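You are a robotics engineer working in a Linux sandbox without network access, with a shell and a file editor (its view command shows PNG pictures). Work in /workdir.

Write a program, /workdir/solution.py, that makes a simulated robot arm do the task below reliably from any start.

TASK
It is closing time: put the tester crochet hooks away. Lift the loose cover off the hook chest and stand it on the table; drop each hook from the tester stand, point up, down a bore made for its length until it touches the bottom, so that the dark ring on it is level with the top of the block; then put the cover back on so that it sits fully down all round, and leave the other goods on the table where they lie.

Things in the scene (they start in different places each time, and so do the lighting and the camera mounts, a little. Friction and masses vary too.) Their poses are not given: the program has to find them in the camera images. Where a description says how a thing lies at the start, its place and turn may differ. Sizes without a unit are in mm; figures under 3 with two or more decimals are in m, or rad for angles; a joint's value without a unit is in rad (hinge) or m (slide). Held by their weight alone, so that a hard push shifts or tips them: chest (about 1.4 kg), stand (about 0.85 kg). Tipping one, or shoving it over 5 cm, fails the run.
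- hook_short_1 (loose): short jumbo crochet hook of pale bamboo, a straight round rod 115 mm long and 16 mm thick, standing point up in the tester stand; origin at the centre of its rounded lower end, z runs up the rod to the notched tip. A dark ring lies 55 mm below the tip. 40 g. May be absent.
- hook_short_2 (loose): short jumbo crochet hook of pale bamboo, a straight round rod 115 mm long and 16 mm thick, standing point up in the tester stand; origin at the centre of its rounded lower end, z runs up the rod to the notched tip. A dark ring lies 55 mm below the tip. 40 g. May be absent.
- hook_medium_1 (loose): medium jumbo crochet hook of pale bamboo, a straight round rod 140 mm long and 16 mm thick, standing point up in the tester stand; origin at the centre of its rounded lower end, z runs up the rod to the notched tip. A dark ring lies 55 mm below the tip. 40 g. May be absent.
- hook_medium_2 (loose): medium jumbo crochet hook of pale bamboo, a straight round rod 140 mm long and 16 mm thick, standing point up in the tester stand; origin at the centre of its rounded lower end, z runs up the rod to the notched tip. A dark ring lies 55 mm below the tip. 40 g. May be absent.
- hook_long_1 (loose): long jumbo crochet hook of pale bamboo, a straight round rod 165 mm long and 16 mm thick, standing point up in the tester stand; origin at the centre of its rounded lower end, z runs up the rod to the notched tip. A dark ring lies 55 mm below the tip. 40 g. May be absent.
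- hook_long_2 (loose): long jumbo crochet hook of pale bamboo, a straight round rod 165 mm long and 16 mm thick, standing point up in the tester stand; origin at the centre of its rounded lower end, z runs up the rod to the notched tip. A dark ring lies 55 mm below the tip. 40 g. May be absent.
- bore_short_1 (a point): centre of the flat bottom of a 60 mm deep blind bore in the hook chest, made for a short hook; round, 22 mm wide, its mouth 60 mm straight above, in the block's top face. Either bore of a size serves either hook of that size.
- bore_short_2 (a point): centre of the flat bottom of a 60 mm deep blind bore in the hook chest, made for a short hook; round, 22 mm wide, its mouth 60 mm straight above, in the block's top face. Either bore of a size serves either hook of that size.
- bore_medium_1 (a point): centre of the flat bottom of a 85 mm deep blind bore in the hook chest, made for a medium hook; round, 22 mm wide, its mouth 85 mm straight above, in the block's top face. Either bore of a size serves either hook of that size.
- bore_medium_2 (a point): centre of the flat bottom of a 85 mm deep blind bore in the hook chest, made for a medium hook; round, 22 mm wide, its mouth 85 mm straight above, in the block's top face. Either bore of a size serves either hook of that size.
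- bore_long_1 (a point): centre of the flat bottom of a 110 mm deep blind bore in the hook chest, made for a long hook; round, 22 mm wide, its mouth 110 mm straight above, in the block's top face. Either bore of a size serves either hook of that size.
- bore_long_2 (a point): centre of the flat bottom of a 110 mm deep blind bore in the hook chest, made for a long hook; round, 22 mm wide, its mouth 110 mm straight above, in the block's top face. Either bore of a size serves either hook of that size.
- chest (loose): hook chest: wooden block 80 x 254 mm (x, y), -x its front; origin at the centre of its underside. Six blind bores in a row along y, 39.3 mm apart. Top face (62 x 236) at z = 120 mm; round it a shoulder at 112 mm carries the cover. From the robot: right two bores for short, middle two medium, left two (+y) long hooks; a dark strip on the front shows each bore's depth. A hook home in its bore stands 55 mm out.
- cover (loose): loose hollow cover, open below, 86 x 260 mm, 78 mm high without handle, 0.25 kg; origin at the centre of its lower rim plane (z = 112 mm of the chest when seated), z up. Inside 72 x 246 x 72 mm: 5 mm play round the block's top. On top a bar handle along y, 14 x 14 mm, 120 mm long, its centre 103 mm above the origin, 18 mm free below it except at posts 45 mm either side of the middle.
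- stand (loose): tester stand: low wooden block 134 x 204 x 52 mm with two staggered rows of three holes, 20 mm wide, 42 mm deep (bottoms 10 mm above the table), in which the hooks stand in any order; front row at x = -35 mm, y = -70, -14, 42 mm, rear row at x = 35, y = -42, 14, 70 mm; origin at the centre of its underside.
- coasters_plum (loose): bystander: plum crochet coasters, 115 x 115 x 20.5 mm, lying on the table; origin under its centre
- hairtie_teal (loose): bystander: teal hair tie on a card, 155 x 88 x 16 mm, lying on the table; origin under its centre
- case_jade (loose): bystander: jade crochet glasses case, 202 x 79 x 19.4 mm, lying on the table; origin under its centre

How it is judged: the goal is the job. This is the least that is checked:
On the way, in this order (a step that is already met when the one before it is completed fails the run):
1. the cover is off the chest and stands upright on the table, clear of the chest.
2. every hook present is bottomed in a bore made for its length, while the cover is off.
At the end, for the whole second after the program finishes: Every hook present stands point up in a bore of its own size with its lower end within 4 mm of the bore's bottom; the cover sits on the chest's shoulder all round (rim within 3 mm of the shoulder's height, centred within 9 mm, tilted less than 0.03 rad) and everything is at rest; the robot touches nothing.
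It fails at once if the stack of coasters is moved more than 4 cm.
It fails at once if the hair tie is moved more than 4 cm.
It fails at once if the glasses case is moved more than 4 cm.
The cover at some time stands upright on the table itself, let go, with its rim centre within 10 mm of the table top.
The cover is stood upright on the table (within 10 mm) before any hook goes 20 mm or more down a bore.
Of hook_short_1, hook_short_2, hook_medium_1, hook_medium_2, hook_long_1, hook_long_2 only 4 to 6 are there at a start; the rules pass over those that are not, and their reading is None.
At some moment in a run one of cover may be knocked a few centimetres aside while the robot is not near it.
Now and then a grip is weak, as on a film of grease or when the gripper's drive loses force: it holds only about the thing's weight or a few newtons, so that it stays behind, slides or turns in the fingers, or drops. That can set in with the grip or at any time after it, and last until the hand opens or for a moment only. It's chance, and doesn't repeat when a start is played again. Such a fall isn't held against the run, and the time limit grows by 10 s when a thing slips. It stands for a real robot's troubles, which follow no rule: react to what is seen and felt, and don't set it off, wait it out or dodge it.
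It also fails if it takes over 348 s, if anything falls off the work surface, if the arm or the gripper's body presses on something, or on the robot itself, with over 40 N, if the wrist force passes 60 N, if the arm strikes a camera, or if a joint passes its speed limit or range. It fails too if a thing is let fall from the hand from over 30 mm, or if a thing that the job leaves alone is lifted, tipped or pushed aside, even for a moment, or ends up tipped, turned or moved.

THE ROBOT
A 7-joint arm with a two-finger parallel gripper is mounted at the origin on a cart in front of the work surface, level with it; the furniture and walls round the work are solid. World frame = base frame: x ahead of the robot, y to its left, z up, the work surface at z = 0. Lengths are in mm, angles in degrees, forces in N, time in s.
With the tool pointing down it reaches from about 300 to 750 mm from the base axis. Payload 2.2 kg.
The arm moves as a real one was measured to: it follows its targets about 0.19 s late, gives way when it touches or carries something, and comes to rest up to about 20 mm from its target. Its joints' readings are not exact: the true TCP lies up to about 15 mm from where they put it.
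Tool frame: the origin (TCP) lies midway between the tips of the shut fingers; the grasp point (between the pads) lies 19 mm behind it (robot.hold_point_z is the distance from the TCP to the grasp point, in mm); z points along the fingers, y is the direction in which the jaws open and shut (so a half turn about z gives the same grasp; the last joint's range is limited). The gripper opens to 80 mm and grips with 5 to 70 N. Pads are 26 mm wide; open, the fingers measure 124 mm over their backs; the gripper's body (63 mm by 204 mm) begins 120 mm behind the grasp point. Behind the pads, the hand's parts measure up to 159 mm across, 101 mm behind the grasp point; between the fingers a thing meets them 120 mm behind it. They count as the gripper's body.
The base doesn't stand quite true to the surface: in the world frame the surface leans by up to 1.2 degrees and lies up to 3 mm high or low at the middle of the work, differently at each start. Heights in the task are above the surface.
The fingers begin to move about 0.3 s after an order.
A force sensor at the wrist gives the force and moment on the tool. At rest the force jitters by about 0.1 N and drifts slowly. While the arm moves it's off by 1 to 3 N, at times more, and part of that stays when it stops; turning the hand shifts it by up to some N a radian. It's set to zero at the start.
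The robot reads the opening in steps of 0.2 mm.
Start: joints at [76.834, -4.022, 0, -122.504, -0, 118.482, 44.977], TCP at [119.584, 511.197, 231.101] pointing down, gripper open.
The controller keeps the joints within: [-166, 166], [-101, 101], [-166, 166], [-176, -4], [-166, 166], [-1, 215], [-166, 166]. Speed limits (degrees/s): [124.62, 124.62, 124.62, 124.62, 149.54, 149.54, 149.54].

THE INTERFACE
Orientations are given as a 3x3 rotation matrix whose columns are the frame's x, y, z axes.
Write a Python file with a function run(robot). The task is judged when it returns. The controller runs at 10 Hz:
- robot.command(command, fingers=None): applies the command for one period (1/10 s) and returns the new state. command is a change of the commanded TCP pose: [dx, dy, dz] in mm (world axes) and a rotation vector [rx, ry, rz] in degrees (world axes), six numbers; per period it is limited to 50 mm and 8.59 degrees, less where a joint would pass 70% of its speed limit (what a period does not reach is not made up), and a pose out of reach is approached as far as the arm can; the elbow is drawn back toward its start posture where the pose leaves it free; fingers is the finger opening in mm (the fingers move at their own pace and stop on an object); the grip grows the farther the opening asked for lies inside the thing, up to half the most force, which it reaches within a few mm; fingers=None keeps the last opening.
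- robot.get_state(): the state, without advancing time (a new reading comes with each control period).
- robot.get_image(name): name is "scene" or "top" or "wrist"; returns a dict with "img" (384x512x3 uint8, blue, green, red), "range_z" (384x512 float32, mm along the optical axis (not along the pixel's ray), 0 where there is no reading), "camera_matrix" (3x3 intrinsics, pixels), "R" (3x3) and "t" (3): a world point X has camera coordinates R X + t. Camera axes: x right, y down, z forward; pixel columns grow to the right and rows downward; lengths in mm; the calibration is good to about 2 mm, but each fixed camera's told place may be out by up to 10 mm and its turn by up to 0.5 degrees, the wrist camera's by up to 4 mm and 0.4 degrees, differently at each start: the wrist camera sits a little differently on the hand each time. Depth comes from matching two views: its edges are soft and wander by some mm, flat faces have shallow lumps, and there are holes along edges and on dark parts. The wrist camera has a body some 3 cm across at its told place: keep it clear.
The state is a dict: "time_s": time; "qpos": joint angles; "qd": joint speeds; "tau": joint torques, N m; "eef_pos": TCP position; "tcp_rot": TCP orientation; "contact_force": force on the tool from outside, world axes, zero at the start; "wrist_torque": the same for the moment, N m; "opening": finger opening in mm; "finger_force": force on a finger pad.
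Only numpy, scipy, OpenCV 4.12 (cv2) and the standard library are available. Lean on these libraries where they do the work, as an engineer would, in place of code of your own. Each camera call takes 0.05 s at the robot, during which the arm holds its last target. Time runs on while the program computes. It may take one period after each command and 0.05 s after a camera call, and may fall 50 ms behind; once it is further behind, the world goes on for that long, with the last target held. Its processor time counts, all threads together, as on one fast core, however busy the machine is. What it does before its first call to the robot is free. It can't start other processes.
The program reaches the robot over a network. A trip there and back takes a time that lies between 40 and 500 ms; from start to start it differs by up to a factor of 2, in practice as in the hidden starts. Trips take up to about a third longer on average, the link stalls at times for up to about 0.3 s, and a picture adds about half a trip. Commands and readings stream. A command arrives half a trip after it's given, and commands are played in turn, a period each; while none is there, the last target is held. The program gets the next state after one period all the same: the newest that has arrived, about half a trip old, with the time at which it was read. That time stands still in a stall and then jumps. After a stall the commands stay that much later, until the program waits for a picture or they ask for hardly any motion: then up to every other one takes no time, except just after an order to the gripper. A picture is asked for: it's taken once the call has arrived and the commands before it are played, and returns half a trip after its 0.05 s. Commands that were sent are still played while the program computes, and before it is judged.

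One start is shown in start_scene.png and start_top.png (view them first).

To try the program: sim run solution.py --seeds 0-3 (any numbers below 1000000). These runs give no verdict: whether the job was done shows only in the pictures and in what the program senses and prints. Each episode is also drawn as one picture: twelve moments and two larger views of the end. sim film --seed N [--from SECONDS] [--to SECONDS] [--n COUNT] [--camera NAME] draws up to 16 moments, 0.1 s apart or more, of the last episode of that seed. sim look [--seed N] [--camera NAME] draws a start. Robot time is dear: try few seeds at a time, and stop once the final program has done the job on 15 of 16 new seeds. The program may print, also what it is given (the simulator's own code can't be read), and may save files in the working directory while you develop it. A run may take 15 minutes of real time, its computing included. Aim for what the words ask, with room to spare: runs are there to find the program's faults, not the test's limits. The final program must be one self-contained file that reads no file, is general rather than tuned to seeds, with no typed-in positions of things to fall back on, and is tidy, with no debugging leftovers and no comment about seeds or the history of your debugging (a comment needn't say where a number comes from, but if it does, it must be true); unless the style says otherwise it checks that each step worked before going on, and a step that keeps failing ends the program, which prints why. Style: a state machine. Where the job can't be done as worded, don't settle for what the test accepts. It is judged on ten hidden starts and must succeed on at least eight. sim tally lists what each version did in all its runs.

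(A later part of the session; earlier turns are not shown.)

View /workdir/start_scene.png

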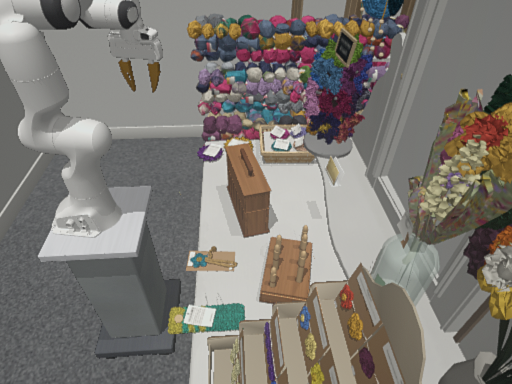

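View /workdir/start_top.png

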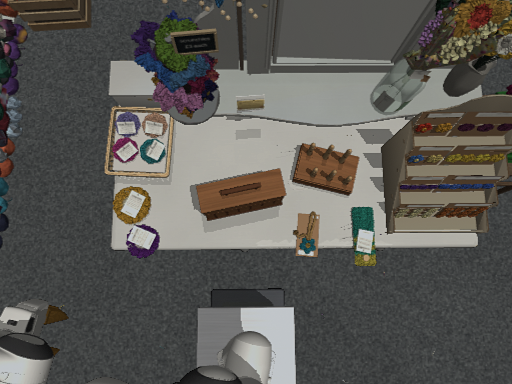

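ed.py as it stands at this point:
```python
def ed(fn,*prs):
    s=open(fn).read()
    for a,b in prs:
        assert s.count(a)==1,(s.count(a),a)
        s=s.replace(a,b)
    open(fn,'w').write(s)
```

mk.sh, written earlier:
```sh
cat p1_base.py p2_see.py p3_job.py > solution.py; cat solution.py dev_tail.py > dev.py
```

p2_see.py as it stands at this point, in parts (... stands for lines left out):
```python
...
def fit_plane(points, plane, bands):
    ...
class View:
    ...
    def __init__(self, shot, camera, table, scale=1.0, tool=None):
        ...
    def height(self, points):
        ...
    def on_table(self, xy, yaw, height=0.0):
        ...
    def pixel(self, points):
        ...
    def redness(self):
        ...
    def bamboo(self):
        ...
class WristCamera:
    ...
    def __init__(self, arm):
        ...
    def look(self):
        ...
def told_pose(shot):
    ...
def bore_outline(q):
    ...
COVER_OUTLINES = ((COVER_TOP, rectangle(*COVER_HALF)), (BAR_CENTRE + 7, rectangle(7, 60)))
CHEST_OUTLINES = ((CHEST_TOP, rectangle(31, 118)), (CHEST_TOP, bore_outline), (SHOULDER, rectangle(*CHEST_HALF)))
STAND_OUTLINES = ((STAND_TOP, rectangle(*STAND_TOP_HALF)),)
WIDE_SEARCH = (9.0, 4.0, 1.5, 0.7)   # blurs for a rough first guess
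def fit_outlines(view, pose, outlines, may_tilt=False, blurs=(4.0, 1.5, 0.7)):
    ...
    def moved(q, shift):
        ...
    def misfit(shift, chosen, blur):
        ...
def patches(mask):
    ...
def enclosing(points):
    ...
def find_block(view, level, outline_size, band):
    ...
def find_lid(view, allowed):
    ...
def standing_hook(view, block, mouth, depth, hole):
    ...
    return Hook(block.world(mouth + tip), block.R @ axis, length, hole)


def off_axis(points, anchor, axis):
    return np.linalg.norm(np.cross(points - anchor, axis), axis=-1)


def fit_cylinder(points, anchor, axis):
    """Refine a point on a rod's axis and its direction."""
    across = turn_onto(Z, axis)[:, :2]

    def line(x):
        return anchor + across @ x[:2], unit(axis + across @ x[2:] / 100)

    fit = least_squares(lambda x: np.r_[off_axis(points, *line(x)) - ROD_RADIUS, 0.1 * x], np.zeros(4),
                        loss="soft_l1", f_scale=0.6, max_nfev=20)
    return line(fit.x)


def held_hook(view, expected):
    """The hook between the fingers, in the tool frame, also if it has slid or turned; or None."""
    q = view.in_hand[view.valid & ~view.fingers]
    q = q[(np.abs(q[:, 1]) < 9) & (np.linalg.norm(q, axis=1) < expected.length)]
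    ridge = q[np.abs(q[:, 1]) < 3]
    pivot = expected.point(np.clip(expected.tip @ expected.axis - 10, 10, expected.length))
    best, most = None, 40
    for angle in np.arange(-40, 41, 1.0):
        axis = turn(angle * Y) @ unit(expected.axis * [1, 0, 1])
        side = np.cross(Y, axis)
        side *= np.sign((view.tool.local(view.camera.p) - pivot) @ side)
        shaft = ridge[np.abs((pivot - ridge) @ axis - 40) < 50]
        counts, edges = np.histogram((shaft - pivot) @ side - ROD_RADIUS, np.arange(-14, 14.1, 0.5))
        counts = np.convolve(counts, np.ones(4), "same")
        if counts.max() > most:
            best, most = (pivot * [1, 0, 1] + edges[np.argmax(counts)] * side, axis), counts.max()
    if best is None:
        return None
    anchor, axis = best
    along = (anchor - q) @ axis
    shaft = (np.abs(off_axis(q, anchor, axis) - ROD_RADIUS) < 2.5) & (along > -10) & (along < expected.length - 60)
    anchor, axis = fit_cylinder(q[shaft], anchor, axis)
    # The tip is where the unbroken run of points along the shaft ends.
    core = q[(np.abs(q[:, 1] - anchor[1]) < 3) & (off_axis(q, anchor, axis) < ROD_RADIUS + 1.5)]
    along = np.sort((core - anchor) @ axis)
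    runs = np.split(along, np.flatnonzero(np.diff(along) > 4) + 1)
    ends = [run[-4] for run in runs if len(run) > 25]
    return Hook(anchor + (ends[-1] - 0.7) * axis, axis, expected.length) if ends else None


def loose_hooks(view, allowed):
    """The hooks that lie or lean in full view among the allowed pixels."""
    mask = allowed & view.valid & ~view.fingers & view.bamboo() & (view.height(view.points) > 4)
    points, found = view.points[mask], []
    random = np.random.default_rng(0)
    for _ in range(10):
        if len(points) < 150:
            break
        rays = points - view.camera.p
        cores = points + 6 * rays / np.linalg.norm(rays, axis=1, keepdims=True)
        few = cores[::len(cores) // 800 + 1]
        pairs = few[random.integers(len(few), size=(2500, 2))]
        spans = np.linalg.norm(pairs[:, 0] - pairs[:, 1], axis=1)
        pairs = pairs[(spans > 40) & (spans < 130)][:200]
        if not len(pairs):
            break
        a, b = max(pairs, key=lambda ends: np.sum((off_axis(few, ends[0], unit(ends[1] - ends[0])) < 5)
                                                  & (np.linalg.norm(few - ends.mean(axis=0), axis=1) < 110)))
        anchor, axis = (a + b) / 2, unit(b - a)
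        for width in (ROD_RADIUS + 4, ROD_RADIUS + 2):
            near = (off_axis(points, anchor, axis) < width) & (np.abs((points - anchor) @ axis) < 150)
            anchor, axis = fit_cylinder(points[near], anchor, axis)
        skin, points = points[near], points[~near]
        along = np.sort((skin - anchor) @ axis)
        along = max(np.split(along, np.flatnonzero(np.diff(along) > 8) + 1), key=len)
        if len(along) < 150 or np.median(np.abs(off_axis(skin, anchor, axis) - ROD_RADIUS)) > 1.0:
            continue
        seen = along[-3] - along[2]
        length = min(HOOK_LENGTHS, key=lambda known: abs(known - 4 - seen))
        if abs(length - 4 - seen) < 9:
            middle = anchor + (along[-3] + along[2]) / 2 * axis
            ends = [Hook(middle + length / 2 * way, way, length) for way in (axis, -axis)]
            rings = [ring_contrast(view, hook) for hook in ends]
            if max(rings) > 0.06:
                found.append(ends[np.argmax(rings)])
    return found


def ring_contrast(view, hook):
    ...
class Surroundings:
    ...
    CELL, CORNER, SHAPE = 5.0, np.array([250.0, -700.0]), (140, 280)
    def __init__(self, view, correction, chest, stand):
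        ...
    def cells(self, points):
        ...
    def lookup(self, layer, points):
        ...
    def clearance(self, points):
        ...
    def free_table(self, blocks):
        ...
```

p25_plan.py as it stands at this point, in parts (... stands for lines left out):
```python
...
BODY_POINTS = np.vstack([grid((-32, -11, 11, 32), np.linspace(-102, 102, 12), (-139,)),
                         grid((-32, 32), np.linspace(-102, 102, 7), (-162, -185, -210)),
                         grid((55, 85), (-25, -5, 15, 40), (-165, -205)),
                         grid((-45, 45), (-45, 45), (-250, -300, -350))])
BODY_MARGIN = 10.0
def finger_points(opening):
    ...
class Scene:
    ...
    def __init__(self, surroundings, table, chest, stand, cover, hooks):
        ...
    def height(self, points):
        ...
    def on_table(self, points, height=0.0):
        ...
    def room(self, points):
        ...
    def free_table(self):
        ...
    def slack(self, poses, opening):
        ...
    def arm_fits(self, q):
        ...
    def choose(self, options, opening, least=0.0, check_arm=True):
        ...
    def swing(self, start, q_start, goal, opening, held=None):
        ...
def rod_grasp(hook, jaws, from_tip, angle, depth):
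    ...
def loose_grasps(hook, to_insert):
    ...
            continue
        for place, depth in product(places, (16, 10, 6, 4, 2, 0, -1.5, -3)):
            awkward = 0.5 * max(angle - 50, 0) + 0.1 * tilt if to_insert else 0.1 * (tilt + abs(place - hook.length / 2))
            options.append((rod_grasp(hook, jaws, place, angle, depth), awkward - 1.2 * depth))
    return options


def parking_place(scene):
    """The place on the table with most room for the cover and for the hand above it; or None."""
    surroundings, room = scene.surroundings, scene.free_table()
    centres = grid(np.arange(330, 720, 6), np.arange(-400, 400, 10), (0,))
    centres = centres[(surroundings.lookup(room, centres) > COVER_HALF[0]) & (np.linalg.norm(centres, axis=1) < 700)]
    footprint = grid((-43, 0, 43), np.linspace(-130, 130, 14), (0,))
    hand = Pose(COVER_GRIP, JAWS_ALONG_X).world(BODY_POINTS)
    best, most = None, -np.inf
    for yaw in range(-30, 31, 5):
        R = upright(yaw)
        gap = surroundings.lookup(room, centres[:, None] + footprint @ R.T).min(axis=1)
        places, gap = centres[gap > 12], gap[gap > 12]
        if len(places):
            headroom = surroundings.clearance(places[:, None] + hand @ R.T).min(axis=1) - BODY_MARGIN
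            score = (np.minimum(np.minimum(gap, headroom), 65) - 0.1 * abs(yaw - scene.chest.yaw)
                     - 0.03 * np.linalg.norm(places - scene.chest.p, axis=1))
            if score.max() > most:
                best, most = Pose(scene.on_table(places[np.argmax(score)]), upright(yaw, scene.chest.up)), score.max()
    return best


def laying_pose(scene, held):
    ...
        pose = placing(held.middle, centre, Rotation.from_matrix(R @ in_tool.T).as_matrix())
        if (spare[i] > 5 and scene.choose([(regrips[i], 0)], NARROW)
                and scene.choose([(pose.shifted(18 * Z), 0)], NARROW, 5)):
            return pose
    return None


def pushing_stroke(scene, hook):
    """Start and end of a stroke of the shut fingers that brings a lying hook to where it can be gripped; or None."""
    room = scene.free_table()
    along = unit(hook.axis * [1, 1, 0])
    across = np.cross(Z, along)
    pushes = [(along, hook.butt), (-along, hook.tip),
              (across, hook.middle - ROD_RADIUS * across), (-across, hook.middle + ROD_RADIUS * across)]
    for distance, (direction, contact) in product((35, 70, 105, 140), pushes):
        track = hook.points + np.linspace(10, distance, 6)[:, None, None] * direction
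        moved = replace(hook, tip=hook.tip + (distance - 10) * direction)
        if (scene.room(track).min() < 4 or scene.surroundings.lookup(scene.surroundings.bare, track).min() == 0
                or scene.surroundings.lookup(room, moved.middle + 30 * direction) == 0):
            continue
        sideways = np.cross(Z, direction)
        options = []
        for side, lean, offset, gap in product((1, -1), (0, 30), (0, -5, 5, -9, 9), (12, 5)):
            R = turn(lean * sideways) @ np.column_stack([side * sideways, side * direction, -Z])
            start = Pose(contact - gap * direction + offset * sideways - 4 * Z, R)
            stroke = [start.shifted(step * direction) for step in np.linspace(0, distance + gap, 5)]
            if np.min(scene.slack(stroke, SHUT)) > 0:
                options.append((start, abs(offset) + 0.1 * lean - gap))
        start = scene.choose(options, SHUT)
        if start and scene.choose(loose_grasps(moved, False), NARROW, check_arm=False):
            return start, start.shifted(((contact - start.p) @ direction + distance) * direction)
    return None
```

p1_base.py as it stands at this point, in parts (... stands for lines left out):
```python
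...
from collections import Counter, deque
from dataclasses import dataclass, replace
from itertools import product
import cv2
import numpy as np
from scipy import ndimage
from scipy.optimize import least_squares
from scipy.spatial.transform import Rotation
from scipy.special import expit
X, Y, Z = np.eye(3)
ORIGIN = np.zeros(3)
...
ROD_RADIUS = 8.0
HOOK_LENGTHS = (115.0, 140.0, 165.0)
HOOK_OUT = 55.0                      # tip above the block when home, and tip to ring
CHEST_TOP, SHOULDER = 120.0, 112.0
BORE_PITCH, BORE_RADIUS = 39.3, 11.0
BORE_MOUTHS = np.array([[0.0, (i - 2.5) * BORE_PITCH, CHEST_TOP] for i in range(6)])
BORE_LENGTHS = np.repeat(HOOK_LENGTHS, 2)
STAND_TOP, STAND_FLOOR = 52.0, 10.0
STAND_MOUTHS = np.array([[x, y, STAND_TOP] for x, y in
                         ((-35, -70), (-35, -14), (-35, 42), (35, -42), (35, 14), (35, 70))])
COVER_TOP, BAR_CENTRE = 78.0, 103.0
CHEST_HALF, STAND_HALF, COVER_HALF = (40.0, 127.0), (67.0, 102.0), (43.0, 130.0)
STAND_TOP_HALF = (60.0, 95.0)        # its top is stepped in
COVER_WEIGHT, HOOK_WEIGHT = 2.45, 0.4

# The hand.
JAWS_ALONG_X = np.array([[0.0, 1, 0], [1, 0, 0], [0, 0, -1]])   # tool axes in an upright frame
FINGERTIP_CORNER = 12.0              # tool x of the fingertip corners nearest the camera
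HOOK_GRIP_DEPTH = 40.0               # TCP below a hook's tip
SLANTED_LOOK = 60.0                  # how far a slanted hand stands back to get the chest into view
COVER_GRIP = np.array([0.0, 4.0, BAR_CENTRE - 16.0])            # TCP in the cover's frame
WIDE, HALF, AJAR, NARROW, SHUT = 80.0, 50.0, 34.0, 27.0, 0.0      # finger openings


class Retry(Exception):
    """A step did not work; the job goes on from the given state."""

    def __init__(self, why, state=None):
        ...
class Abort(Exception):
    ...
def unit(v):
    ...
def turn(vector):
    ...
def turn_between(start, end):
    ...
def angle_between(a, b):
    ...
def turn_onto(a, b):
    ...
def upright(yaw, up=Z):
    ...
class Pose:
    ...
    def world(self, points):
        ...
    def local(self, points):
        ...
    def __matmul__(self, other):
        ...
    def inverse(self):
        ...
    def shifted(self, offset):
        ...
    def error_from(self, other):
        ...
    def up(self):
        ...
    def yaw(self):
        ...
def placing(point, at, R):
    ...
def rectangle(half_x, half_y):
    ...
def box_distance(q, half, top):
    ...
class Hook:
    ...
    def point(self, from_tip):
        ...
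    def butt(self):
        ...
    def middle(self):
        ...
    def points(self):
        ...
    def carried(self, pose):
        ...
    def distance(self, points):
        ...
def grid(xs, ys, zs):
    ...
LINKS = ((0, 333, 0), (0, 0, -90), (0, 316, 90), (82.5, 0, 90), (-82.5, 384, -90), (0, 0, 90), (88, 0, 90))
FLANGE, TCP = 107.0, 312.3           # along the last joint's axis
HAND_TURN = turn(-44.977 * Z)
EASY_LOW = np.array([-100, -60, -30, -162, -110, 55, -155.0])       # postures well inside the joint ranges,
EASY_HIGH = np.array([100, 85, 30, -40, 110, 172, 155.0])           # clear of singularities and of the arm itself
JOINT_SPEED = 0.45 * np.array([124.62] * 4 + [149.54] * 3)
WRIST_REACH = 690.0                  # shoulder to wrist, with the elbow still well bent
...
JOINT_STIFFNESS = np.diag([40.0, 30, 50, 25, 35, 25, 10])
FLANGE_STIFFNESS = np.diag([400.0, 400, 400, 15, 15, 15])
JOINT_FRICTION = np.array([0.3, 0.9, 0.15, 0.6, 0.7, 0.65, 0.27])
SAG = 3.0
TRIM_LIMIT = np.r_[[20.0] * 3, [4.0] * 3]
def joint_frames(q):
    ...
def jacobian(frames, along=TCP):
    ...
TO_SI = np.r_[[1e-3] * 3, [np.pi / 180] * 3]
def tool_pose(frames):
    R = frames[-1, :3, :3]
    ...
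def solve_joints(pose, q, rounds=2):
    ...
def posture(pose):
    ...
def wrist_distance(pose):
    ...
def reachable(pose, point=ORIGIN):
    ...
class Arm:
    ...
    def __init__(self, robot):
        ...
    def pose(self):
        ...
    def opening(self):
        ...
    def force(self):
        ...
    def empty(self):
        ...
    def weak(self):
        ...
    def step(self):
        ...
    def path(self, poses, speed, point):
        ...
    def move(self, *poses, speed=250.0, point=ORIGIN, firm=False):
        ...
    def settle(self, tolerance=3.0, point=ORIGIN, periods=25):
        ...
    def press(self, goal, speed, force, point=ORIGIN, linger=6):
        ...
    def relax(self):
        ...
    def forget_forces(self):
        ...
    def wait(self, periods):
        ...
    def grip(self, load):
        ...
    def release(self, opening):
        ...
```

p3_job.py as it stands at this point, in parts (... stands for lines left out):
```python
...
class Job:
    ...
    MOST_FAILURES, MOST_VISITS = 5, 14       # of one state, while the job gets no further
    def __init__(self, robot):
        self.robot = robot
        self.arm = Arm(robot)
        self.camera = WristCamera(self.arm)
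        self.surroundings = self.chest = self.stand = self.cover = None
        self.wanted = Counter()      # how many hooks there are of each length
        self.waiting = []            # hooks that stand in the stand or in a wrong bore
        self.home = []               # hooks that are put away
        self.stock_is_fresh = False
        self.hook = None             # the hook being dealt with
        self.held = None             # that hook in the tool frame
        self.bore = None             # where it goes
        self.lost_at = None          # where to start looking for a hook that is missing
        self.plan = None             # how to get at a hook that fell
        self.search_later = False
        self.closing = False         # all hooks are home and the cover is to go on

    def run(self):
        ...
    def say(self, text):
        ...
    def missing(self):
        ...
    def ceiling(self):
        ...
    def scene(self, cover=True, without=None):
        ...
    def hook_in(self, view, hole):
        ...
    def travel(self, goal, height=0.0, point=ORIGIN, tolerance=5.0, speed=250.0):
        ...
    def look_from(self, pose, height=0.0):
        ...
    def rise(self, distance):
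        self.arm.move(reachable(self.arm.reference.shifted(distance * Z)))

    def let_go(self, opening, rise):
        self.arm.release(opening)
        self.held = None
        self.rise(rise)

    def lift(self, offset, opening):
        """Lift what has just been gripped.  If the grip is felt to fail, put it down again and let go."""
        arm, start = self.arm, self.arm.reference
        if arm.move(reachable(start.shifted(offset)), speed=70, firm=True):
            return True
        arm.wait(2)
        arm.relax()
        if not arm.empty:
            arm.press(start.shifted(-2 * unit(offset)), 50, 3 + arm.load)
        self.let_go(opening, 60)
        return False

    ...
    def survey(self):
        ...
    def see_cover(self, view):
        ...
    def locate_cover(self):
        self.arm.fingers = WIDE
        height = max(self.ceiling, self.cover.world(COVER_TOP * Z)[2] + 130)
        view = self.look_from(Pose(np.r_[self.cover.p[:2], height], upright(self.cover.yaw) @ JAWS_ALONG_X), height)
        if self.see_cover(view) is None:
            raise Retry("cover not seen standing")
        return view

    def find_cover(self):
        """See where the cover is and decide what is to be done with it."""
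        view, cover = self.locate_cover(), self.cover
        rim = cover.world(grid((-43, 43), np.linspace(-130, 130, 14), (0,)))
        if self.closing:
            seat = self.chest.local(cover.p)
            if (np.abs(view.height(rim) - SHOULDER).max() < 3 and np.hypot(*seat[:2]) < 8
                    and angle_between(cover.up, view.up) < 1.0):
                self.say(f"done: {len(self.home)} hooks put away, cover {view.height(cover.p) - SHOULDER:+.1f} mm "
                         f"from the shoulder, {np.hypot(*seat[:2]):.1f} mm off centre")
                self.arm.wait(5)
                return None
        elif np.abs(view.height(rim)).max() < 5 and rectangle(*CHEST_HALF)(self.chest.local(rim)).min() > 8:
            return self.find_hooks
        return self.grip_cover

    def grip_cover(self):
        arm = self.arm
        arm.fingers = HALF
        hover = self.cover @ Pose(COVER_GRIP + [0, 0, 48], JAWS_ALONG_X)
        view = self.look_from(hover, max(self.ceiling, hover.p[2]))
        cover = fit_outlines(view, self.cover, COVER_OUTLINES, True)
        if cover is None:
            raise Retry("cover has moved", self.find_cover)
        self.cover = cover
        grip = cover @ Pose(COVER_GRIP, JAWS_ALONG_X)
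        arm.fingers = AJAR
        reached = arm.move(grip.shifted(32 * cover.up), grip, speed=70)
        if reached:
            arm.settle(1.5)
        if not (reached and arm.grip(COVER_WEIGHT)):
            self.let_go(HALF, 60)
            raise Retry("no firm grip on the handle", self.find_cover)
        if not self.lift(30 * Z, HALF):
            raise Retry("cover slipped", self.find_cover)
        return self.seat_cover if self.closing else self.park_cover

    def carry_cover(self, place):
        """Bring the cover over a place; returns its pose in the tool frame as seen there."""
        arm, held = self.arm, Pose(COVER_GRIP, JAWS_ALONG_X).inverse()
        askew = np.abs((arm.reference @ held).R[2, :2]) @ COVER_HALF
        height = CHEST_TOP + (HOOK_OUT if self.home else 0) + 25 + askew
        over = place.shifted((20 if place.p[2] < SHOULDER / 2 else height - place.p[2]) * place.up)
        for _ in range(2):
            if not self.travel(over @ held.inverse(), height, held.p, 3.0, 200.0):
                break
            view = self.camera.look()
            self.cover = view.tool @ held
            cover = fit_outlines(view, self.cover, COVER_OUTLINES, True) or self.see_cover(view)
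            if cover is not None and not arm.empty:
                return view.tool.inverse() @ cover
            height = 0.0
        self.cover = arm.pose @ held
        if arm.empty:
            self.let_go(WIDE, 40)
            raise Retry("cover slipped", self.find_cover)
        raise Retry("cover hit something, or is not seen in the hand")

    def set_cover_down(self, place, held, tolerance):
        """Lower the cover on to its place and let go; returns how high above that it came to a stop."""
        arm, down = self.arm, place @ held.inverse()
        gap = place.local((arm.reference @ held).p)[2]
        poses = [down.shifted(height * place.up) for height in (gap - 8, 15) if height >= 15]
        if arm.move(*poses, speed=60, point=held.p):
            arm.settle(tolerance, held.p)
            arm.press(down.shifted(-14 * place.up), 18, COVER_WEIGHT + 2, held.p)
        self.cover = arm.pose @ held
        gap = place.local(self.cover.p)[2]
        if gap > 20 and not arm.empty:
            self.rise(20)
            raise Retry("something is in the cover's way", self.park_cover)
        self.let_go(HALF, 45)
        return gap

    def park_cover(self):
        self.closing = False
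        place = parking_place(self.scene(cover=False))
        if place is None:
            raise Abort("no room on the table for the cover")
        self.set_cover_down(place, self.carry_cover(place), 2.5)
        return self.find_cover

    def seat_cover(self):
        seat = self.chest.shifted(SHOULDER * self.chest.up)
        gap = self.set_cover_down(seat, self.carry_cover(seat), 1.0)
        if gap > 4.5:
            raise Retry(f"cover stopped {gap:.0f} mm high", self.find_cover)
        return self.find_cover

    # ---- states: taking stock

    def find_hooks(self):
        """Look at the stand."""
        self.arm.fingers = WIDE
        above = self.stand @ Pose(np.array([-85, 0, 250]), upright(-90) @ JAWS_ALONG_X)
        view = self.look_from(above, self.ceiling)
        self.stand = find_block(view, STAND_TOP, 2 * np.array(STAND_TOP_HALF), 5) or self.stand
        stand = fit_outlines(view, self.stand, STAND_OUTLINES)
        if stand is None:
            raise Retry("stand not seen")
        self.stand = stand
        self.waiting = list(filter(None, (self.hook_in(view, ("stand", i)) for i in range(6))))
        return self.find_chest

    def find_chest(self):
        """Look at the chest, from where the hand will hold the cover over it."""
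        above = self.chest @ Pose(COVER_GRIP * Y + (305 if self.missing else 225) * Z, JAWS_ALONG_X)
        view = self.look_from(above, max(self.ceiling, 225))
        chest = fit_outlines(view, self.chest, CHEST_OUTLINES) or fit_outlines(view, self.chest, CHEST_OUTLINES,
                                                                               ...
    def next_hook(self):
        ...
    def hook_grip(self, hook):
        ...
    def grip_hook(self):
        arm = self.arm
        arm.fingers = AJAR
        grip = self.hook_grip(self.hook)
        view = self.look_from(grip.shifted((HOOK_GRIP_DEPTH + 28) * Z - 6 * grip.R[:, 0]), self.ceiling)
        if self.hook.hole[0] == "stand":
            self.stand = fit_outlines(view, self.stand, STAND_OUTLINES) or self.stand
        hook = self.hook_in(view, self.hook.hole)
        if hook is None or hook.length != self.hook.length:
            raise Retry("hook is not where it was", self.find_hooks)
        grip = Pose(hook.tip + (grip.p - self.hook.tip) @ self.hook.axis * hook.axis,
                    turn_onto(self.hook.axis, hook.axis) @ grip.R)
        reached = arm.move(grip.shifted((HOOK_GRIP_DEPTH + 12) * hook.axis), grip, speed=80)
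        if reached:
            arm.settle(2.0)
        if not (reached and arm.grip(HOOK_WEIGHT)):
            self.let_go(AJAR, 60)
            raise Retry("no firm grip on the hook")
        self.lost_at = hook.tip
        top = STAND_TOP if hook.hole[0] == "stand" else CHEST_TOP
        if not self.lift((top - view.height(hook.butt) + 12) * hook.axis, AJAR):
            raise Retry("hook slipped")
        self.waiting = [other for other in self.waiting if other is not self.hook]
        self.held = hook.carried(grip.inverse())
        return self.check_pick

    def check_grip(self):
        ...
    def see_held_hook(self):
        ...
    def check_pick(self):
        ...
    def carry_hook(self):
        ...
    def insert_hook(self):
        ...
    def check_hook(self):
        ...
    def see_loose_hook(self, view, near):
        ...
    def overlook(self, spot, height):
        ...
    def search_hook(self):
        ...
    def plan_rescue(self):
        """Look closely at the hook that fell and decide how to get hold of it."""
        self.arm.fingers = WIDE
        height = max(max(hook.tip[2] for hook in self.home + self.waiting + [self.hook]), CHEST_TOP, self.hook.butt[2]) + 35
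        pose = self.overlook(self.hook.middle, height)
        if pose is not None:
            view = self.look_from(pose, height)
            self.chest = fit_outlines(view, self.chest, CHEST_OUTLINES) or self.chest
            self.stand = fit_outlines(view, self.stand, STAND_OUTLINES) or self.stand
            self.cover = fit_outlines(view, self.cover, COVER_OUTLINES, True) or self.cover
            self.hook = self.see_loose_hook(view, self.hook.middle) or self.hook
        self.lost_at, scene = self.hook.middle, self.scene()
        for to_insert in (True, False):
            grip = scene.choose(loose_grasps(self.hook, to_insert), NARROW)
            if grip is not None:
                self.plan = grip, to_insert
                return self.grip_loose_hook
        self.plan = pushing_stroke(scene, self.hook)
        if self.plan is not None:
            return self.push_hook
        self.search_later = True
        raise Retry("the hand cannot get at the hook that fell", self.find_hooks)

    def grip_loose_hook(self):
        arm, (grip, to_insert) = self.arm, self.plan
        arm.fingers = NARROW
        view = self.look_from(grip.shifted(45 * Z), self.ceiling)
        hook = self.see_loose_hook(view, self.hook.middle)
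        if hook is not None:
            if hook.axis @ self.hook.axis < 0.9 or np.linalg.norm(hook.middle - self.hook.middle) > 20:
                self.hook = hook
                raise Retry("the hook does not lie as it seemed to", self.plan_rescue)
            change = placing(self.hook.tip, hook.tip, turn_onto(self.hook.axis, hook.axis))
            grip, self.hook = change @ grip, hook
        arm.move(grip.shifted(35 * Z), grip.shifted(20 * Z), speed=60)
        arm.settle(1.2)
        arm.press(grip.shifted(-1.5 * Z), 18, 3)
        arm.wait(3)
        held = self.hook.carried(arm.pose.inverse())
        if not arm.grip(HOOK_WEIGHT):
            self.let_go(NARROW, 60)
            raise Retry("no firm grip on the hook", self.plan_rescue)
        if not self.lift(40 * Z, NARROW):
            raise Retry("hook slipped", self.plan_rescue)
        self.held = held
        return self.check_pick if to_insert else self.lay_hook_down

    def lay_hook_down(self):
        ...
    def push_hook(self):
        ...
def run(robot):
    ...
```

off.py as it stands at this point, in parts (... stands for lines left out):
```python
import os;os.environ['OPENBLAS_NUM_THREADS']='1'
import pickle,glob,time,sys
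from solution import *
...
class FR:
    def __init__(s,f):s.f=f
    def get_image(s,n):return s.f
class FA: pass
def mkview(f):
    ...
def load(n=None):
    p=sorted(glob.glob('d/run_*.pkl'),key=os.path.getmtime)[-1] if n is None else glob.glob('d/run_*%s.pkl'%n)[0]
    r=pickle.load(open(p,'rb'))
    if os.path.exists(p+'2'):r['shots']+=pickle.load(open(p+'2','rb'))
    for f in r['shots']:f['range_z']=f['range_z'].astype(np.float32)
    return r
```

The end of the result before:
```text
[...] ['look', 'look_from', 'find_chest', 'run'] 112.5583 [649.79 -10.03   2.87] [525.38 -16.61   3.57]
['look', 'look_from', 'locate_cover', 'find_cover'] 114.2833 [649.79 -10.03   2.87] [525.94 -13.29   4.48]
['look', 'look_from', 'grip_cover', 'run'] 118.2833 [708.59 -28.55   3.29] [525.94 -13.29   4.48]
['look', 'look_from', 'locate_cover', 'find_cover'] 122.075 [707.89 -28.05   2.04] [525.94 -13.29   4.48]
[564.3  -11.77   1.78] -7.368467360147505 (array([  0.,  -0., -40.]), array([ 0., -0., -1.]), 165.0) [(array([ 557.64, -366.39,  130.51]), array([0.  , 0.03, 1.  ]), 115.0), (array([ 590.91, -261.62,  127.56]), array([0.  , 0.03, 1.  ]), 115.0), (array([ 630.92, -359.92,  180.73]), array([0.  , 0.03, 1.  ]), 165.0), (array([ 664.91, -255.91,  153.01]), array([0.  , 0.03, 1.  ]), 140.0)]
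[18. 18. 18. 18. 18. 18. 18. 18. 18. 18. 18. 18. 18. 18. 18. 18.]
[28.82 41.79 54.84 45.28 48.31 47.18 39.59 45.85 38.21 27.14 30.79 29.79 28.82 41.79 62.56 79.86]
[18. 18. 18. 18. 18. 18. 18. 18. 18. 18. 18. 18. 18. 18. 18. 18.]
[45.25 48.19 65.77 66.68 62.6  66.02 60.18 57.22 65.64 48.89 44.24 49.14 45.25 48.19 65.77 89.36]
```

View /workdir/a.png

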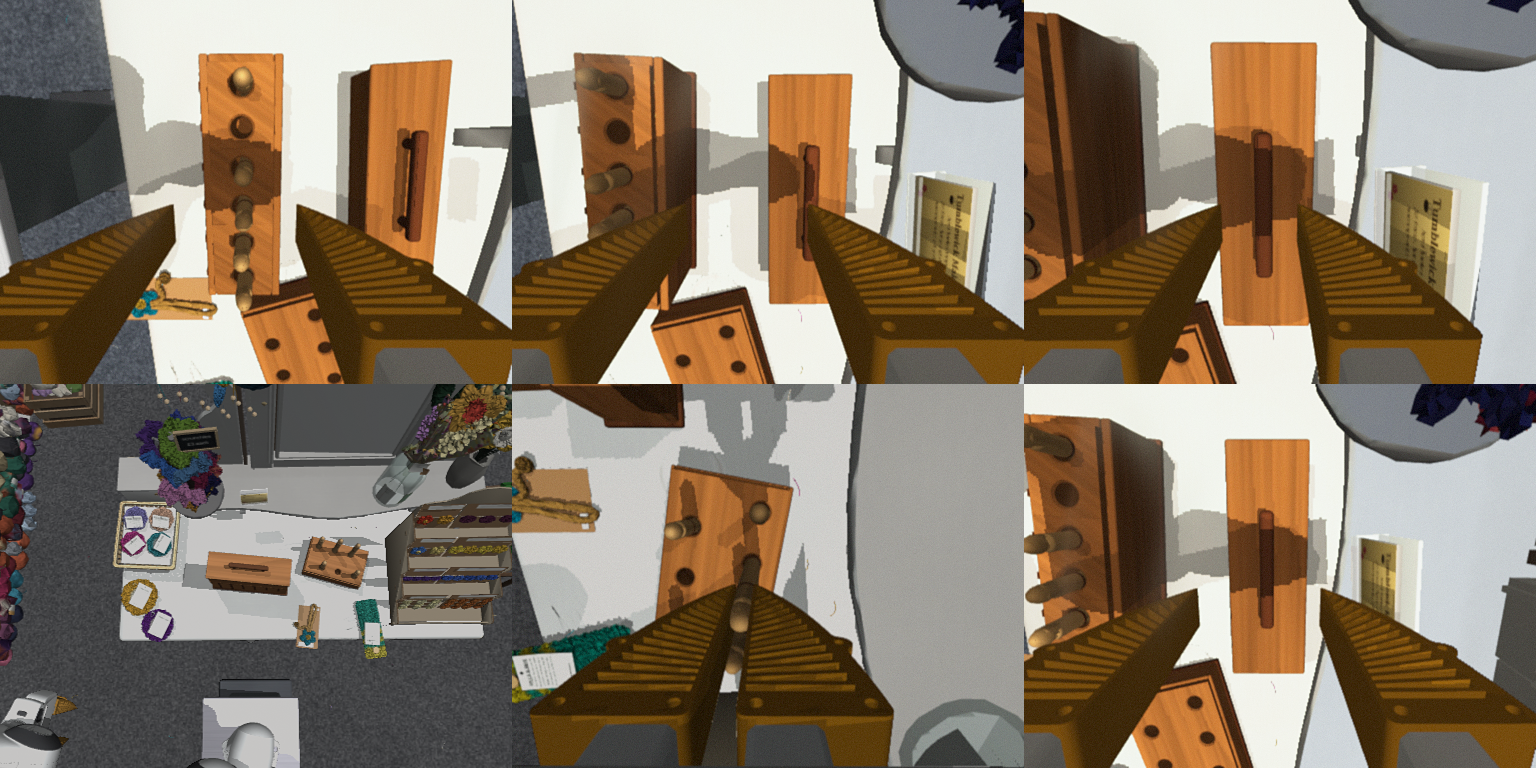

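```bash
cd /workdir; cat > t10.py <<'E'
from off import *
for n in sys.argv[1:]:
  for f in load(n)['shots']:
    if 'see_held_hook' in f['who']:
        v=mkview(f);h=held_hook(v,Hook(*f['held']))
        if h is None or np.abs(h.tip-[0,0,-40.5]).max()>2.5 or np.abs(h.butt[:2]).max()>2.5:print(n,round(f['s']['time_s']),f['who'][2],h and (h.tip,h.butt))
E
python3 t10.py 19052753 19229319 19186444 19311045 19302124 19399137 19465487 19591539 18442696
python3 - <<'E'
from off import *
f=load('19052753')['shots'][-1];v=mkview(f);T=v.in_hand
im=np.full((600,1400,3),255,np.uint8)
k=v.valid&~v.fingers&(abs(T[...,1])<3)
for p in T[k]:cv2.circle(im,(int(500+4*p[2]),int(300-4*p[0])),1,(0,0,0))
cv2.imwrite('a.png',im)
E
```

View /workdir/a.png

```text
19052753 49 check_pick (array([   1.71,    0.98, -134.31]), array([ 1.05, -0.1 , 30.69]))
19229319 51 check_pick (array([ -1.25,   1.23, -40.88]), array([ -2.82,  -1.26, 124.1 ]))
19186444 90 insert_hook (array([ -1.35,  -0.31, -40.81]), array([-2.79,  1.43, 99.17]))
19302124 91 insert_hook (array([ -1.17,   0.06, -43.03]), array([ 0.01, -0.39, 71.96]))
19399137 32 check_pick (array([ -1.71,   0.44, -41.13]), array([ -2.52,  -0.56, 123.86]))
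19465487 29 check_pick (array([ -0.27,  -0.03, -40.37]), array([ -3.05,   0.2 , 124.6 ]))
19465487 33 insert_hook (array([ -0.66,  -0.04, -40.34]), array([ -2.8 ,  -0.06, 124.64]))
19591539 54 check_pick (array([ -1.83,   1.06, -43.51]), array([ -1.81,  -1.41, 121.47]))
19591539 58 insert_hook (array([ -1.75,   0.83, -47.76]), array([ -2.21,  -0.86, 117.24]))
19591539 71 check_pick (array([ -1.57,   1.41, -43.29]), array([-1.84, -1.52, 96.68]))
19591539 74 insert_hook (array([ -1.16,   2.44, -44.43]), array([-1.71, -2.  , 95.5 ]))
19591539 90 insert_hook (array([ -1.69,   1.12, -46.38]), array([-2.29, -1.44, 93.59]))
19591539 124 check_pick (array([ -1.77,   0.76, -45.  ]), array([-1.31, -0.47, 69.99]))
18442696 80 check_pick (array([-31.45,   0.16, -20.97]), array([101.41,  -0.7 ,  76.87]))
18442696 84 insert_hook (array([-29.59,   0.38, -19.27]), array([104.45,  -0.43,  76.95]))
```

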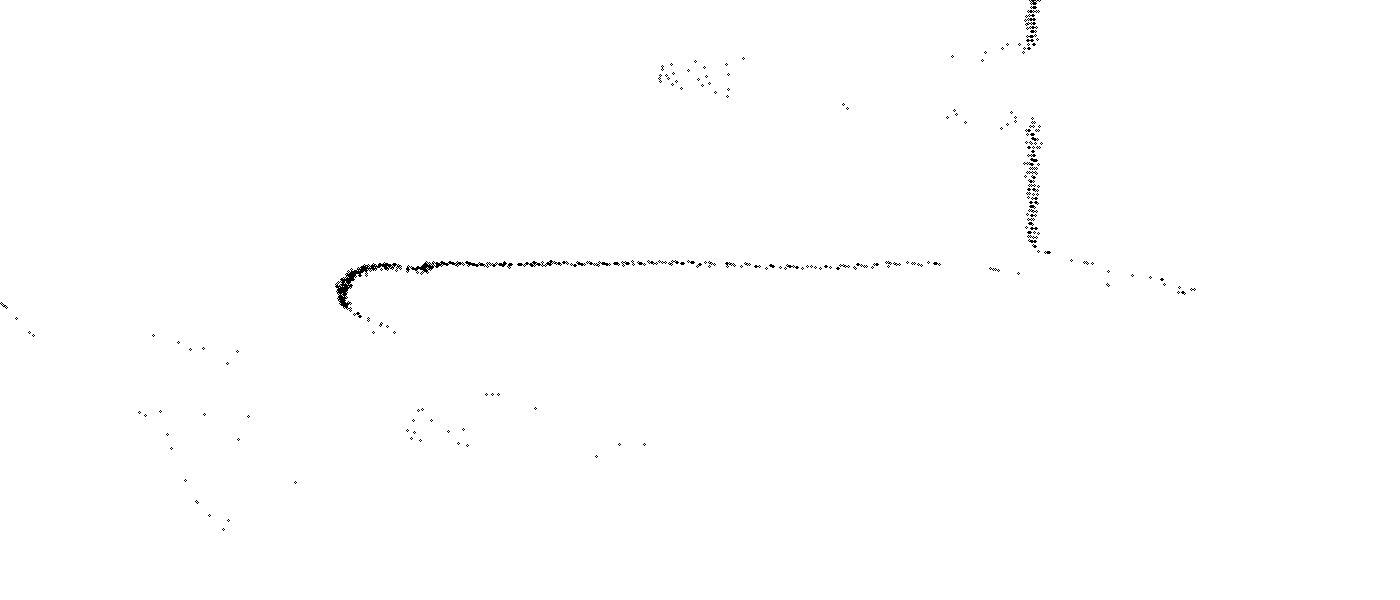

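```bash
cd /workdir; python3 - <<'E'
from ed import ed
ed('p2_see.py',('''    q = view.in_hand[view.valid & ~view.fingers]
    q = q[(np.abs(q[:, 1]) < 9) & (np.linalg.norm(q, axis=1) < expected.length)]
''','''    q = view.in_hand
    between = (view.valid & ~view.fingers & (np.abs(q[..., 1]) < 9) & (q[..., 2] > -90)
               & (np.linalg.norm(q, axis=-1) < expected.length))
    q, solid = q[between], view.solid[between]
'''),('''    # The tip is where the unbroken run of points along the shaft ends.
    core = q[(np.abs(q[:, 1] - anchor[1]) < 3) & (off_axis(q, anchor, axis) < ROD_RADIUS + 1.5)]
    along = np.sort((core - anchor) @ axis)
    runs = np.split(along, np.flatnonzero(np.diff(along) > 4) + 1)
    ends = [run[-4] for run in runs if len(run) > 25]
    return Hook(anchor + (ends[-1] - 0.7) * axis, axis, expected.length) if ends else None
''','''    core = q[solid & (np.abs(q[:, 1] - anchor[1]) < 3) & (off_axis(q, anchor, axis) < ROD_RADIUS + 1.5)]
    along = longest_run((core - anchor) @ axis, 12)
    return Hook(anchor + along[-8] * axis, axis, expected.length) if len(along) > 40 else None
'''),('''        along = np.sort((skin - anchor) @ axis)
        along = max(np.split(along, np.flatnonzero(np.diff(along) > 8) + 1), key=len)
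''','''        along = longest_run((skin - anchor) @ axis, 8)
'''),('''def fit_cylinder(''','''def longest_run(values, gap):
    """The largest group of the values, sorted, in which no two neighbours lie more than the gap apart."""
    values = np.sort(values)
    return max(np.split(values, np.flatnonzero(np.diff(values) > gap) + 1), key=len)


def fit_cylinder('''))
s=open('p25_plan.py').read()
i=s.index("def parking_place");j=s.index("def pushing_stroke")
s=s[:i]+'''COVER_RIM = np.vstack([grid((-43, 43), np.linspace(-130, 130, 14), (0,)), grid((-20, 0, 20), (-130, 130), (0,))])


def parking_place(scene):
    """The place on the table with most room round the cover, and for the hand even if it is knocked; or None."""
    surroundings, room = scene.surroundings, scene.free_table()
    centres = grid(np.arange(330, 720, 5), np.arange(-400, 400, 15), (0,))
    centres = centres[(surroundings.lookup(room, centres) > COVER_HALF[0]) & (np.linalg.norm(centres, axis=1) < 680)]
    hand = Pose(COVER_GRIP, JAWS_ALONG_X).world(np.vstack([BODY_POINTS[::2], finger_points(NARROW)[0][-48:]]))
    knocks = KNOCK * np.array([X, unit(X + Y), unit(X - Y), Y, -Y])
    best, most = None, -np.inf
    for yaw in range(-30, 31, 5):
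        R = upright(yaw)
        gap = surroundings.lookup(room, centres[:, None] + COVER_RIM @ R.T).min(axis=1)
        places, gap = centres[gap > 12], gap[gap > 12]
        if len(places):
            points = places[:, None] + hand @ R.T
            headroom = np.min([surroundings.clearance(points + knock).min(axis=1) for knock in knocks], axis=0)
            score = (np.minimum(np.minimum(gap, 2 * headroom + 10), 65) - 0.1 * abs(yaw - scene.chest.yaw)
                     - 0.03 * np.linalg.norm(places - scene.chest.p, axis=1))
            if score.max() > most:
                best, most = Pose(scene.on_table(places[np.argmax(score)]), upright(yaw, scene.chest.up)), score.max()
    return best


def handle_grip(scene, cover):
    """The grip on the cover's handle, in the cover's frame; the hand leans if furniture is in its way."""
    bar = Pose(COVER_GRIP, JAWS_ALONG_X).local(COVER_GRIP * Y + BAR_CENTRE * Z)
    grips = [(placing(bar, COVER_GRIP * Y + BAR_CENTRE * Z, turn(lean * Y) @ JAWS_ALONG_X), 1.5 * abs(lean))
             for lean in range(-24, 25, 6)]
    grip = scene.choose([(cover @ grip, cost) for grip, cost in grips], NARROW, least=-2 * BODY_MARGIN)
    return grip and cover.inverse() @ grip


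def way_clear(scene, cover):
    """The sideways step after which the cover can go straight up without brushing anything."""
    column = (cover.world(COVER_RIM) + np.arange(20, 260, 30)[:, None, None] * Z).reshape(-1, 3)
    steps = np.array([reach * turn(yaw * Z)[:, 0] for reach in range(0, 46, 5) for yaw in range(0, 360, 45)])
    room = scene.room(column + steps[:, None]).min(axis=1)
    return steps[np.argmax(np.minimum(room, 14) - 0.05 * np.linalg.norm(steps, axis=1))]


def laying_pose(scene, held):
    """Tool pose that lays the held hook on open table, where it can be gripped again for inserting; or None."""
    room = scene.free_table()
    centres = scene.on_table(grid(np.arange(380, 680, 12), np.arange(-420, 300, 12), (0,)), ROD_RADIUS)
    centres = centres[scene.surroundings.lookup(room, centres) > 22]
    across = unit(np.cross(held.axis, Y))
    across *= -np.sign(across[2])
    in_tool = np.column_stack([held.axis, np.cross(across, held.axis), across])
    places = []
    for yaw in range(0, 360, 15):
        R = upright(yaw, scene.chest.up)
        body = centres[:, None] + np.linspace(-0.5, 0.5, 7)[:, None] * held.length * R[:, 0]
        gaps = scene.surroundings.lookup(room, body).min(axis=1)
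        places += [(gaps[i], centres[i], R) for i in np.argsort(-gaps)[:120:2] if gaps[i] > 22]
    if not places:
        return None
    regrips = [rod_grasp(Hook(centre + held.length / 2 * R[:, 0], R[:, 0], held.length), R[:, 1], 37, 65, -2)
               for _, centre, R in places]
    spare = np.minimum(np.min(scene.slack(regrips, NARROW), axis=0), [gap - 15 for gap, _, _ in places])
    for i in np.argsort(-spare)[:min(60, np.sum(spare > 3))]:
        _, centre, R = places[i]
        pose = placing(held.middle, centre, R @ in_tool.T)
        if scene.choose([(pose.shifted(12 * Z), 0)], NARROW, 5) and scene.choose([(regrips[i], 0)], NARROW):
            return pose
    return None


'''+s[j:]
s=s.replace("product((35, 70, 105, 140), pushes)","product((35, 70, 105, 140, 175), pushes)").replace("(0, -5, 5, -9, 9)","(0, -5, 5, -10, 10)")
open('p25_plan.py','w').write(s)
ed('p1_base.py',("WIDE, HALF, AJAR, NARROW, SHUT = 80.0, 50.0, 34.0,","WIDE, AJAR, NARROW, SHUT = 80.0, 34.0,"),("COVER_WEIGHT, HOOK","KNOCK = 60.0                         # how far the parked cover should be free to be knocked\nCOVER_WEIGHT, HOOK"))
s=open('p3_job.py').read()
i=s.index("    def find_cover");j=s.index("    # ---- states: taking stock")
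s=s[:i]+'''    def find_cover(self):
        return self.judge_cover(self.locate_cover())

    def check_cover(self):
        """Look at the cover that has just been let go."""
        self.arm.settle(4.0)
        view = self.camera.look()
        cover = fit_outlines(view, self.cover, COVER_OUTLINES, True)
        if cover is None:
            return self.find_cover
        self.cover = cover
        return self.judge_cover(view)

    def judge_cover(self, view):
        """The state that follows from where the cover is."""
        rim = self.cover.world(COVER_RIM)
        if self.closing:
            off_level = np.abs(view.height(rim) - SHOULDER).max()
            off_centre = np.hypot(*self.chest.local(self.cover.p)[:2])
            if off_level < 3 and off_centre < 9 and angle_between(self.cover.up, view.up) < 1.0:
                self.say(f"done: {len(self.home)} hooks put away; the cover's rim is within {off_level:.1f} mm "
                         f"of the shoulder's height, {off_centre:.1f} mm off centre")
                return self.withdraw
        elif np.abs(view.height(rim)).max() < 5 and rectangle(*CHEST_HALF)(self.chest.local(rim)).min() > 8:
            return self.find_hooks
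        return self.grip_cover

    def withdraw(self):
        self.rise(50)
        self.arm.wait(8)

    def grip_cover(self):
        arm, scene = self.arm, self.scene(cover=False)
        grip = handle_grip(scene, self.cover)
        if grip is None:
            raise Retry("no room for the hand at the cover", self.find_cover)
        arm.fingers = AJAR
        hover = self.cover @ grip.shifted(48 * Z)
        view = self.look_from(hover, max(self.ceiling, hover.p[2]))
        cover = fit_outlines(view, self.cover, COVER_OUTLINES, True)
        if cover is None:
            raise Retry("cover has moved", self.find_cover)
        self.cover, grip = cover, cover @ grip
        arm.fingers = NARROW
        reached = arm.move(grip.shifted(36 * cover.up), grip, speed=60)
        if reached:
            arm.settle(1.5)
        if not (reached and arm.grip(COVER_WEIGHT)):
            self.let_go(NARROW, 110)
            raise Retry("no firm grip on the handle", self.find_cover)
        if not self.lift(28 * Z):
            raise Retry("cover slipped", self.find_cover)
        if view.height(cover.p) < 10:
            arm.move(arm.reference.shifted(way_clear(scene, cover)), speed=80)
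        return self.seat_cover if self.closing else self.park_cover

    def carry_cover(self, place, gap):
        """Bring the cover to a gap above a place; returns its pose in the tool frame as seen there."""
        arm, held = self.arm, Pose(COVER_GRIP, JAWS_ALONG_X).inverse()
        askew = np.abs((arm.reference @ held).R[2, :2]) @ COVER_HALF
        height = self.chest.p[2] + CHEST_TOP + (HOOK_OUT if self.home else 0) + 25 + askew
        arrived = self.travel(place.shifted(gap * place.up) @ held.inverse(), height, held.p, 3.0, 200.0)
        view = self.camera.look()
        self.cover = view.tool @ held
        cover = fit_outlines(view, self.cover, COVER_OUTLINES, True) or self.see_cover(view)
        if arm.empty:
            self.let_go(NARROW, 110)
            raise Retry("cover slipped", self.find_cover)
        if not arrived:
            self.rise(25)
            raise Retry("cover bumped into something")
        if cover is None:
            raise Retry("cover not seen in the hand")
        return view.tool.inverse() @ cover

    def set_cover_down(self, place, gap, tolerance):
        """Carry the cover to its place, lower it until it rests there, and let go."""
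        arm, held = self.arm, self.carry_cover(place, gap)
        down = place @ held.inverse()
        if arm.move(down.shifted((gap - 5) * place.up), down.shifted(15 * place.up), speed=60, point=held.p):
            arm.settle(tolerance, held.p)
            arm.press(down.shifted(-16 * place.up), 18, COVER_WEIGHT + 2, held.p)
        self.cover = arm.pose @ held
        if place.local(self.cover.p)[2] > 20 and not arm.empty:
            self.rise(20)
            raise Retry("something is in the cover's way", self.park_cover)
        self.let_go(AJAR, 45)
        return self.check_cover

    def park_cover(self):
        self.closing = False
        place = parking_place(self.scene(cover=False))
        if place is None:
            raise Abort("no room on the table for the cover")
        return self.set_cover_down(place, 25, 2.5)

    def seat_cover(self):
        """Put the cover on.  Every other time that fails, set it aside and take a new look at the chest."""
        self.seatings += 1
        if self.seatings % 3 == 0:
            return self.park_cover
        return self.set_cover_down(self.chest.shifted(SHOULDER * self.chest.up), CHEST_TOP + HOOK_OUT + 25 - SHOULDER, 1.0)

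'''+s[j:]
open('p3_job.py','w').write(s)
ed('p3_job.py',("        self.search_later = False\n","        self.search_later = False\n        self.seatings = 0\n"),
("Every other time that fails, set","After two failures, set"),
('''    def lift(self, offset, opening):''','''    def lift(self, offset):'''),
('''        if arm.move(reachable(start.shifted(offset)), speed=70, firm=True):
            return True
        arm.wait(2)
        arm.relax()
''','''        if arm.move(reachable(start.shifted(offset)), speed=70, firm=True):
            return True
        arm.wait(2)
        arm.relax()
'''),
("        self.let_go(opening, 60)\n        return False","        self.let_go(NARROW, 70)\n        return False"),
("+ 12) * hook.axis, AJAR)","+ 12) * hook.axis)"),("self.lift(40 * Z, NARROW)","self.lift(40 * Z)"),
('''            if grip is not None:
                self.plan = grip, to_insert
''','''            if grip and (to_insert or laying_pose(scene, self.hook.carried(grip.inverse()))):
                self.plan = grip, to_insert
'''),
('''        height = max(self.ceiling, self.cover.world(COVER_TOP * Z)[2] + 130)
''','''        height = max(self.ceiling, self.cover.world(COVER_TOP * Z)[2] + 130, 235)
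'''),
)
E
sh mk.sh; python3 t10.py 19052753 19229319 19186444 19311045 19302124 19399137 19465487 19591539 18442696 17955496 18084601; python3 t9.py
cat > t11.py <<'E'
from off import *
for n in sorted(glob.glob('d/run_*.pkl')):
    R=pickle.load(open(n,'rb'))['shots'];f=R[5]
    for g in R[:2]:g['range_z']=g['range_z'].astype(np.float32)
    top=View(R[1],told_pose(R[1]),np.zeros(3));ch,st=Pose(*f['chest']),Pose(*f['stand'])
    sur=Surroundings(top,ch.p-find_block(top,190,(86,260),12).p,ch,st);sc=Scene(sur,f['cam'][3],ch,st,None,[])
    t=time.time();pl=parking_place(sc);t=time.time()-t;out=[]
    for k in((60,0,0),(45,45,0),(45,-45,0),(-45,0,0)):
        c=pl.shifted(k);g=handle_grip(sc,c);out.append(g and (round(angle_between(g.up,-Z)),int(np.min(sc.slack([c@g],NARROW))),way_clear(sc,c)[:2].round().tolist()))
    print(n[6:14],ch.p[:2].round(),round(ch.yaw),pl.p[:2],round(pl.yaw),'gap',sur.lookup(sc.free_table(),pl.world(COVER_RIM)).min().round(),out,round(t,1))
E
python3 t11.py
```

```text
19229319 51 check_pick (array([ -1.24,   1.23, -41.23]), array([ -2.81,  -1.26, 123.74]))
19186444 90 insert_hook (array([ -1.34,  -0.32, -41.28]), array([-2.78,  1.43, 98.7 ]))
19399137 32 check_pick (array([ -1.71,   0.44, -41.6 ]), array([ -2.51,  -0.55, 123.39]))
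19465487 29 check_pick (array([ -0.26,  -0.03, -40.82]), array([ -3.04,   0.2 , 124.16]))
19465487 33 insert_hook (array([ -0.65,  -0.04, -40.94]), array([ -2.79,  -0.06, 124.05]))
18442696 80 check_pick (array([-29.04,   0.14, -19.19]), array([103.83,  -0.71,  78.65]))
18442696 84 insert_hook (array([-27.9 ,   0.37, -18.05]), array([106.14,  -0.44,  78.16]))
17955496 53 insert_hook (array([ -1.77,   0.5 , -41.77]), array([ -2.62,  -0.61, 123.23]))
18084601 87 insert_hook (array([ -1.84,   1.55, -35.79]), array([ -1.57,  -1.37, 104.18]))
18084601 92 insert_hook (array([ -3.28,   1.33, -35.84]), array([  1.76,  -1.34, 104.04]))
18084601 96 insert_hook (array([ -3.08,   1.  , -35.41]), array([  1.74,  -1.07, 104.49]))
18084601 102 insert_hook (array([ -2.11,   0.98, -35.78]), array([ -1.4 ,  -0.78, 104.2 ]))
Counter({'stuck': 40, 'push': 32, 'lay': 18, 'nolay': 3, 'direct': 3}) Counter({'stuck': 1.3, 'push': 1.1, 'lay': 0.8, 'nolay': 0.5, 'direct': 0})
16901063 [492.  16.] -13 [615. -25.] -15 gap 43.0 [(0, 20, [-14.0, -14.0]), (12, 19, [-35.0, 0.0]), (0, 27, [7.0, 7.0]), (0, 11, [15.0, 0.0])] 0.1
17116774 [570.  10.] -9 [450.  80.] -5 gap 40.0 [(6, 1, [-40.0, 0.0]), (0, 16, [-20.0, 0.0]), (0, 3, [-35.0, 0.0]), (0, 90, [0.0, 0.0])] 0.0
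17153484 [614. -71.] -9 [480.  35.] -10 gap 65.0 [(0, 16, [-11.0, 11.0]), (0, 35, [0.0, 0.0]), (0, 22, [-4.0, 4.0]), (0, 109, [0.0, 0.0])] 0.1
17908631 [604. -53.] 7 [460.  20.] 0 gap 50.0 [(0, 2, [-35.0, 0.0]), (0, 10, [-20.0, 0.0]), (0, 19, [-20.0, 0.0]), (0, 94, [0.0, 0.0])] 0.1
17947150 [564.  36.] -9 [440. 110.] 0 gap 34.0 [(6, 4, [-45.0, 0.0]), (0, 21, [-25.0, 0.0]), (0, 7, [-40.0, 0.0]), (0, 94, [0.0, 0.0])] 0.1
17955496 [627. -43.] -10 [485.  20.] -10 gap 67.0 [(0, 19, [-7.0, 7.0]), (0, 38, [0.0, 0.0]), (0, 25, [0.0, 0.0]), (0, 111, [0.0, 0.0])] 0.1
18084601 [552.  84.] -3 [435.  80.] 0 gap 30.0 [(0, -10, [-45.0, 0.0]), (6, 5, [-35.0, 0.0]), (0, 1, [-35.0, 0.0]), (0, 80, [0.0, 0.0])] 0.0
18442696 [593.  55.] 2 [460.  20.] 0 gap 50.0 [(0, 2, [-35.0, 0.0]), (0, 13, [-20.0, 0.0]), (0, 16, [-15.0, 0.0]), (0, 96, [0.0, 0.0])] 0.1
19052753 [565. -14.] -8 [445.  80.] -5 gap 45.0 [(6, 5, [-35.0, 0.0]), (0, 19, [-11.0, 11.0]), (0, 7, [-25.0, 0.0]), (0, 93, [0.0, 0.0])] 0.1
19186444 [600.  55.] -2 [460.  50.] 0 gap 55.0 [(0, 6, [-30.0, 0.0]), (0, 22, [-10.0, 0.0]), (0, 19, [-15.0, 0.0]), (0, 102, [0.0, 0.0])] 0.1
19229319 [489.  49.] -13 [605.  20.] -15 gap 32.0 [(12, 18, [-40.0, 0.0]), (6, 11, [-25.0, 0.0]), (0, 35, [-25.0, 25.0]), (0, 2, [30.0, 0.0])] 0.1
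19302124 [608.  34.] 3 [460.  35.] 0 gap 60.0 [(0, 12, [-20.0, 0.0]), (0, 23, [-4.0, 4.0]), (0, 26, [-4.0, 4.0]), (0, 106, [0.0, 0.0])] 0.1
19311045 [528.  68.] 6 [430.   5.] 5 gap 20.0 [(0, -18, [-45.0, 0.0]), (0, -13, [-45.0, 0.0]), (0, -3, [-40.0, 0.0]), (0, 67, [0.0, 0.0])] 0.0
19399137 [531.  48.] 10 [435.   5.] 10 gap 20.0 [(0, -18, [-45.0, 0.0]), (0, -14, [-45.0, 0.0]), (0, -2, [-35.0, 0.0]), (0, 65, [0.0, 0.0])] 0.0
19465487 [528. -15.] -4 [640. -25.] 0 gap 25.0 [(6, 20, [-35.0, 0.0]), (6, 6, [-30.0, 0.0]), (6, 25, [7.0, 7.0]), (0, -1, [40.0, 0.0])] 0.0
19591539 [629.  -2.] 4 [475.  35.] 5 gap 65.0 [(0, 18, [-10.0, 0.0]), (0, 30, [0.0, 0.0]), (0, 34, [0.0, 0.0]), (0, 113, [0.0, 0.0])] 0.1
```

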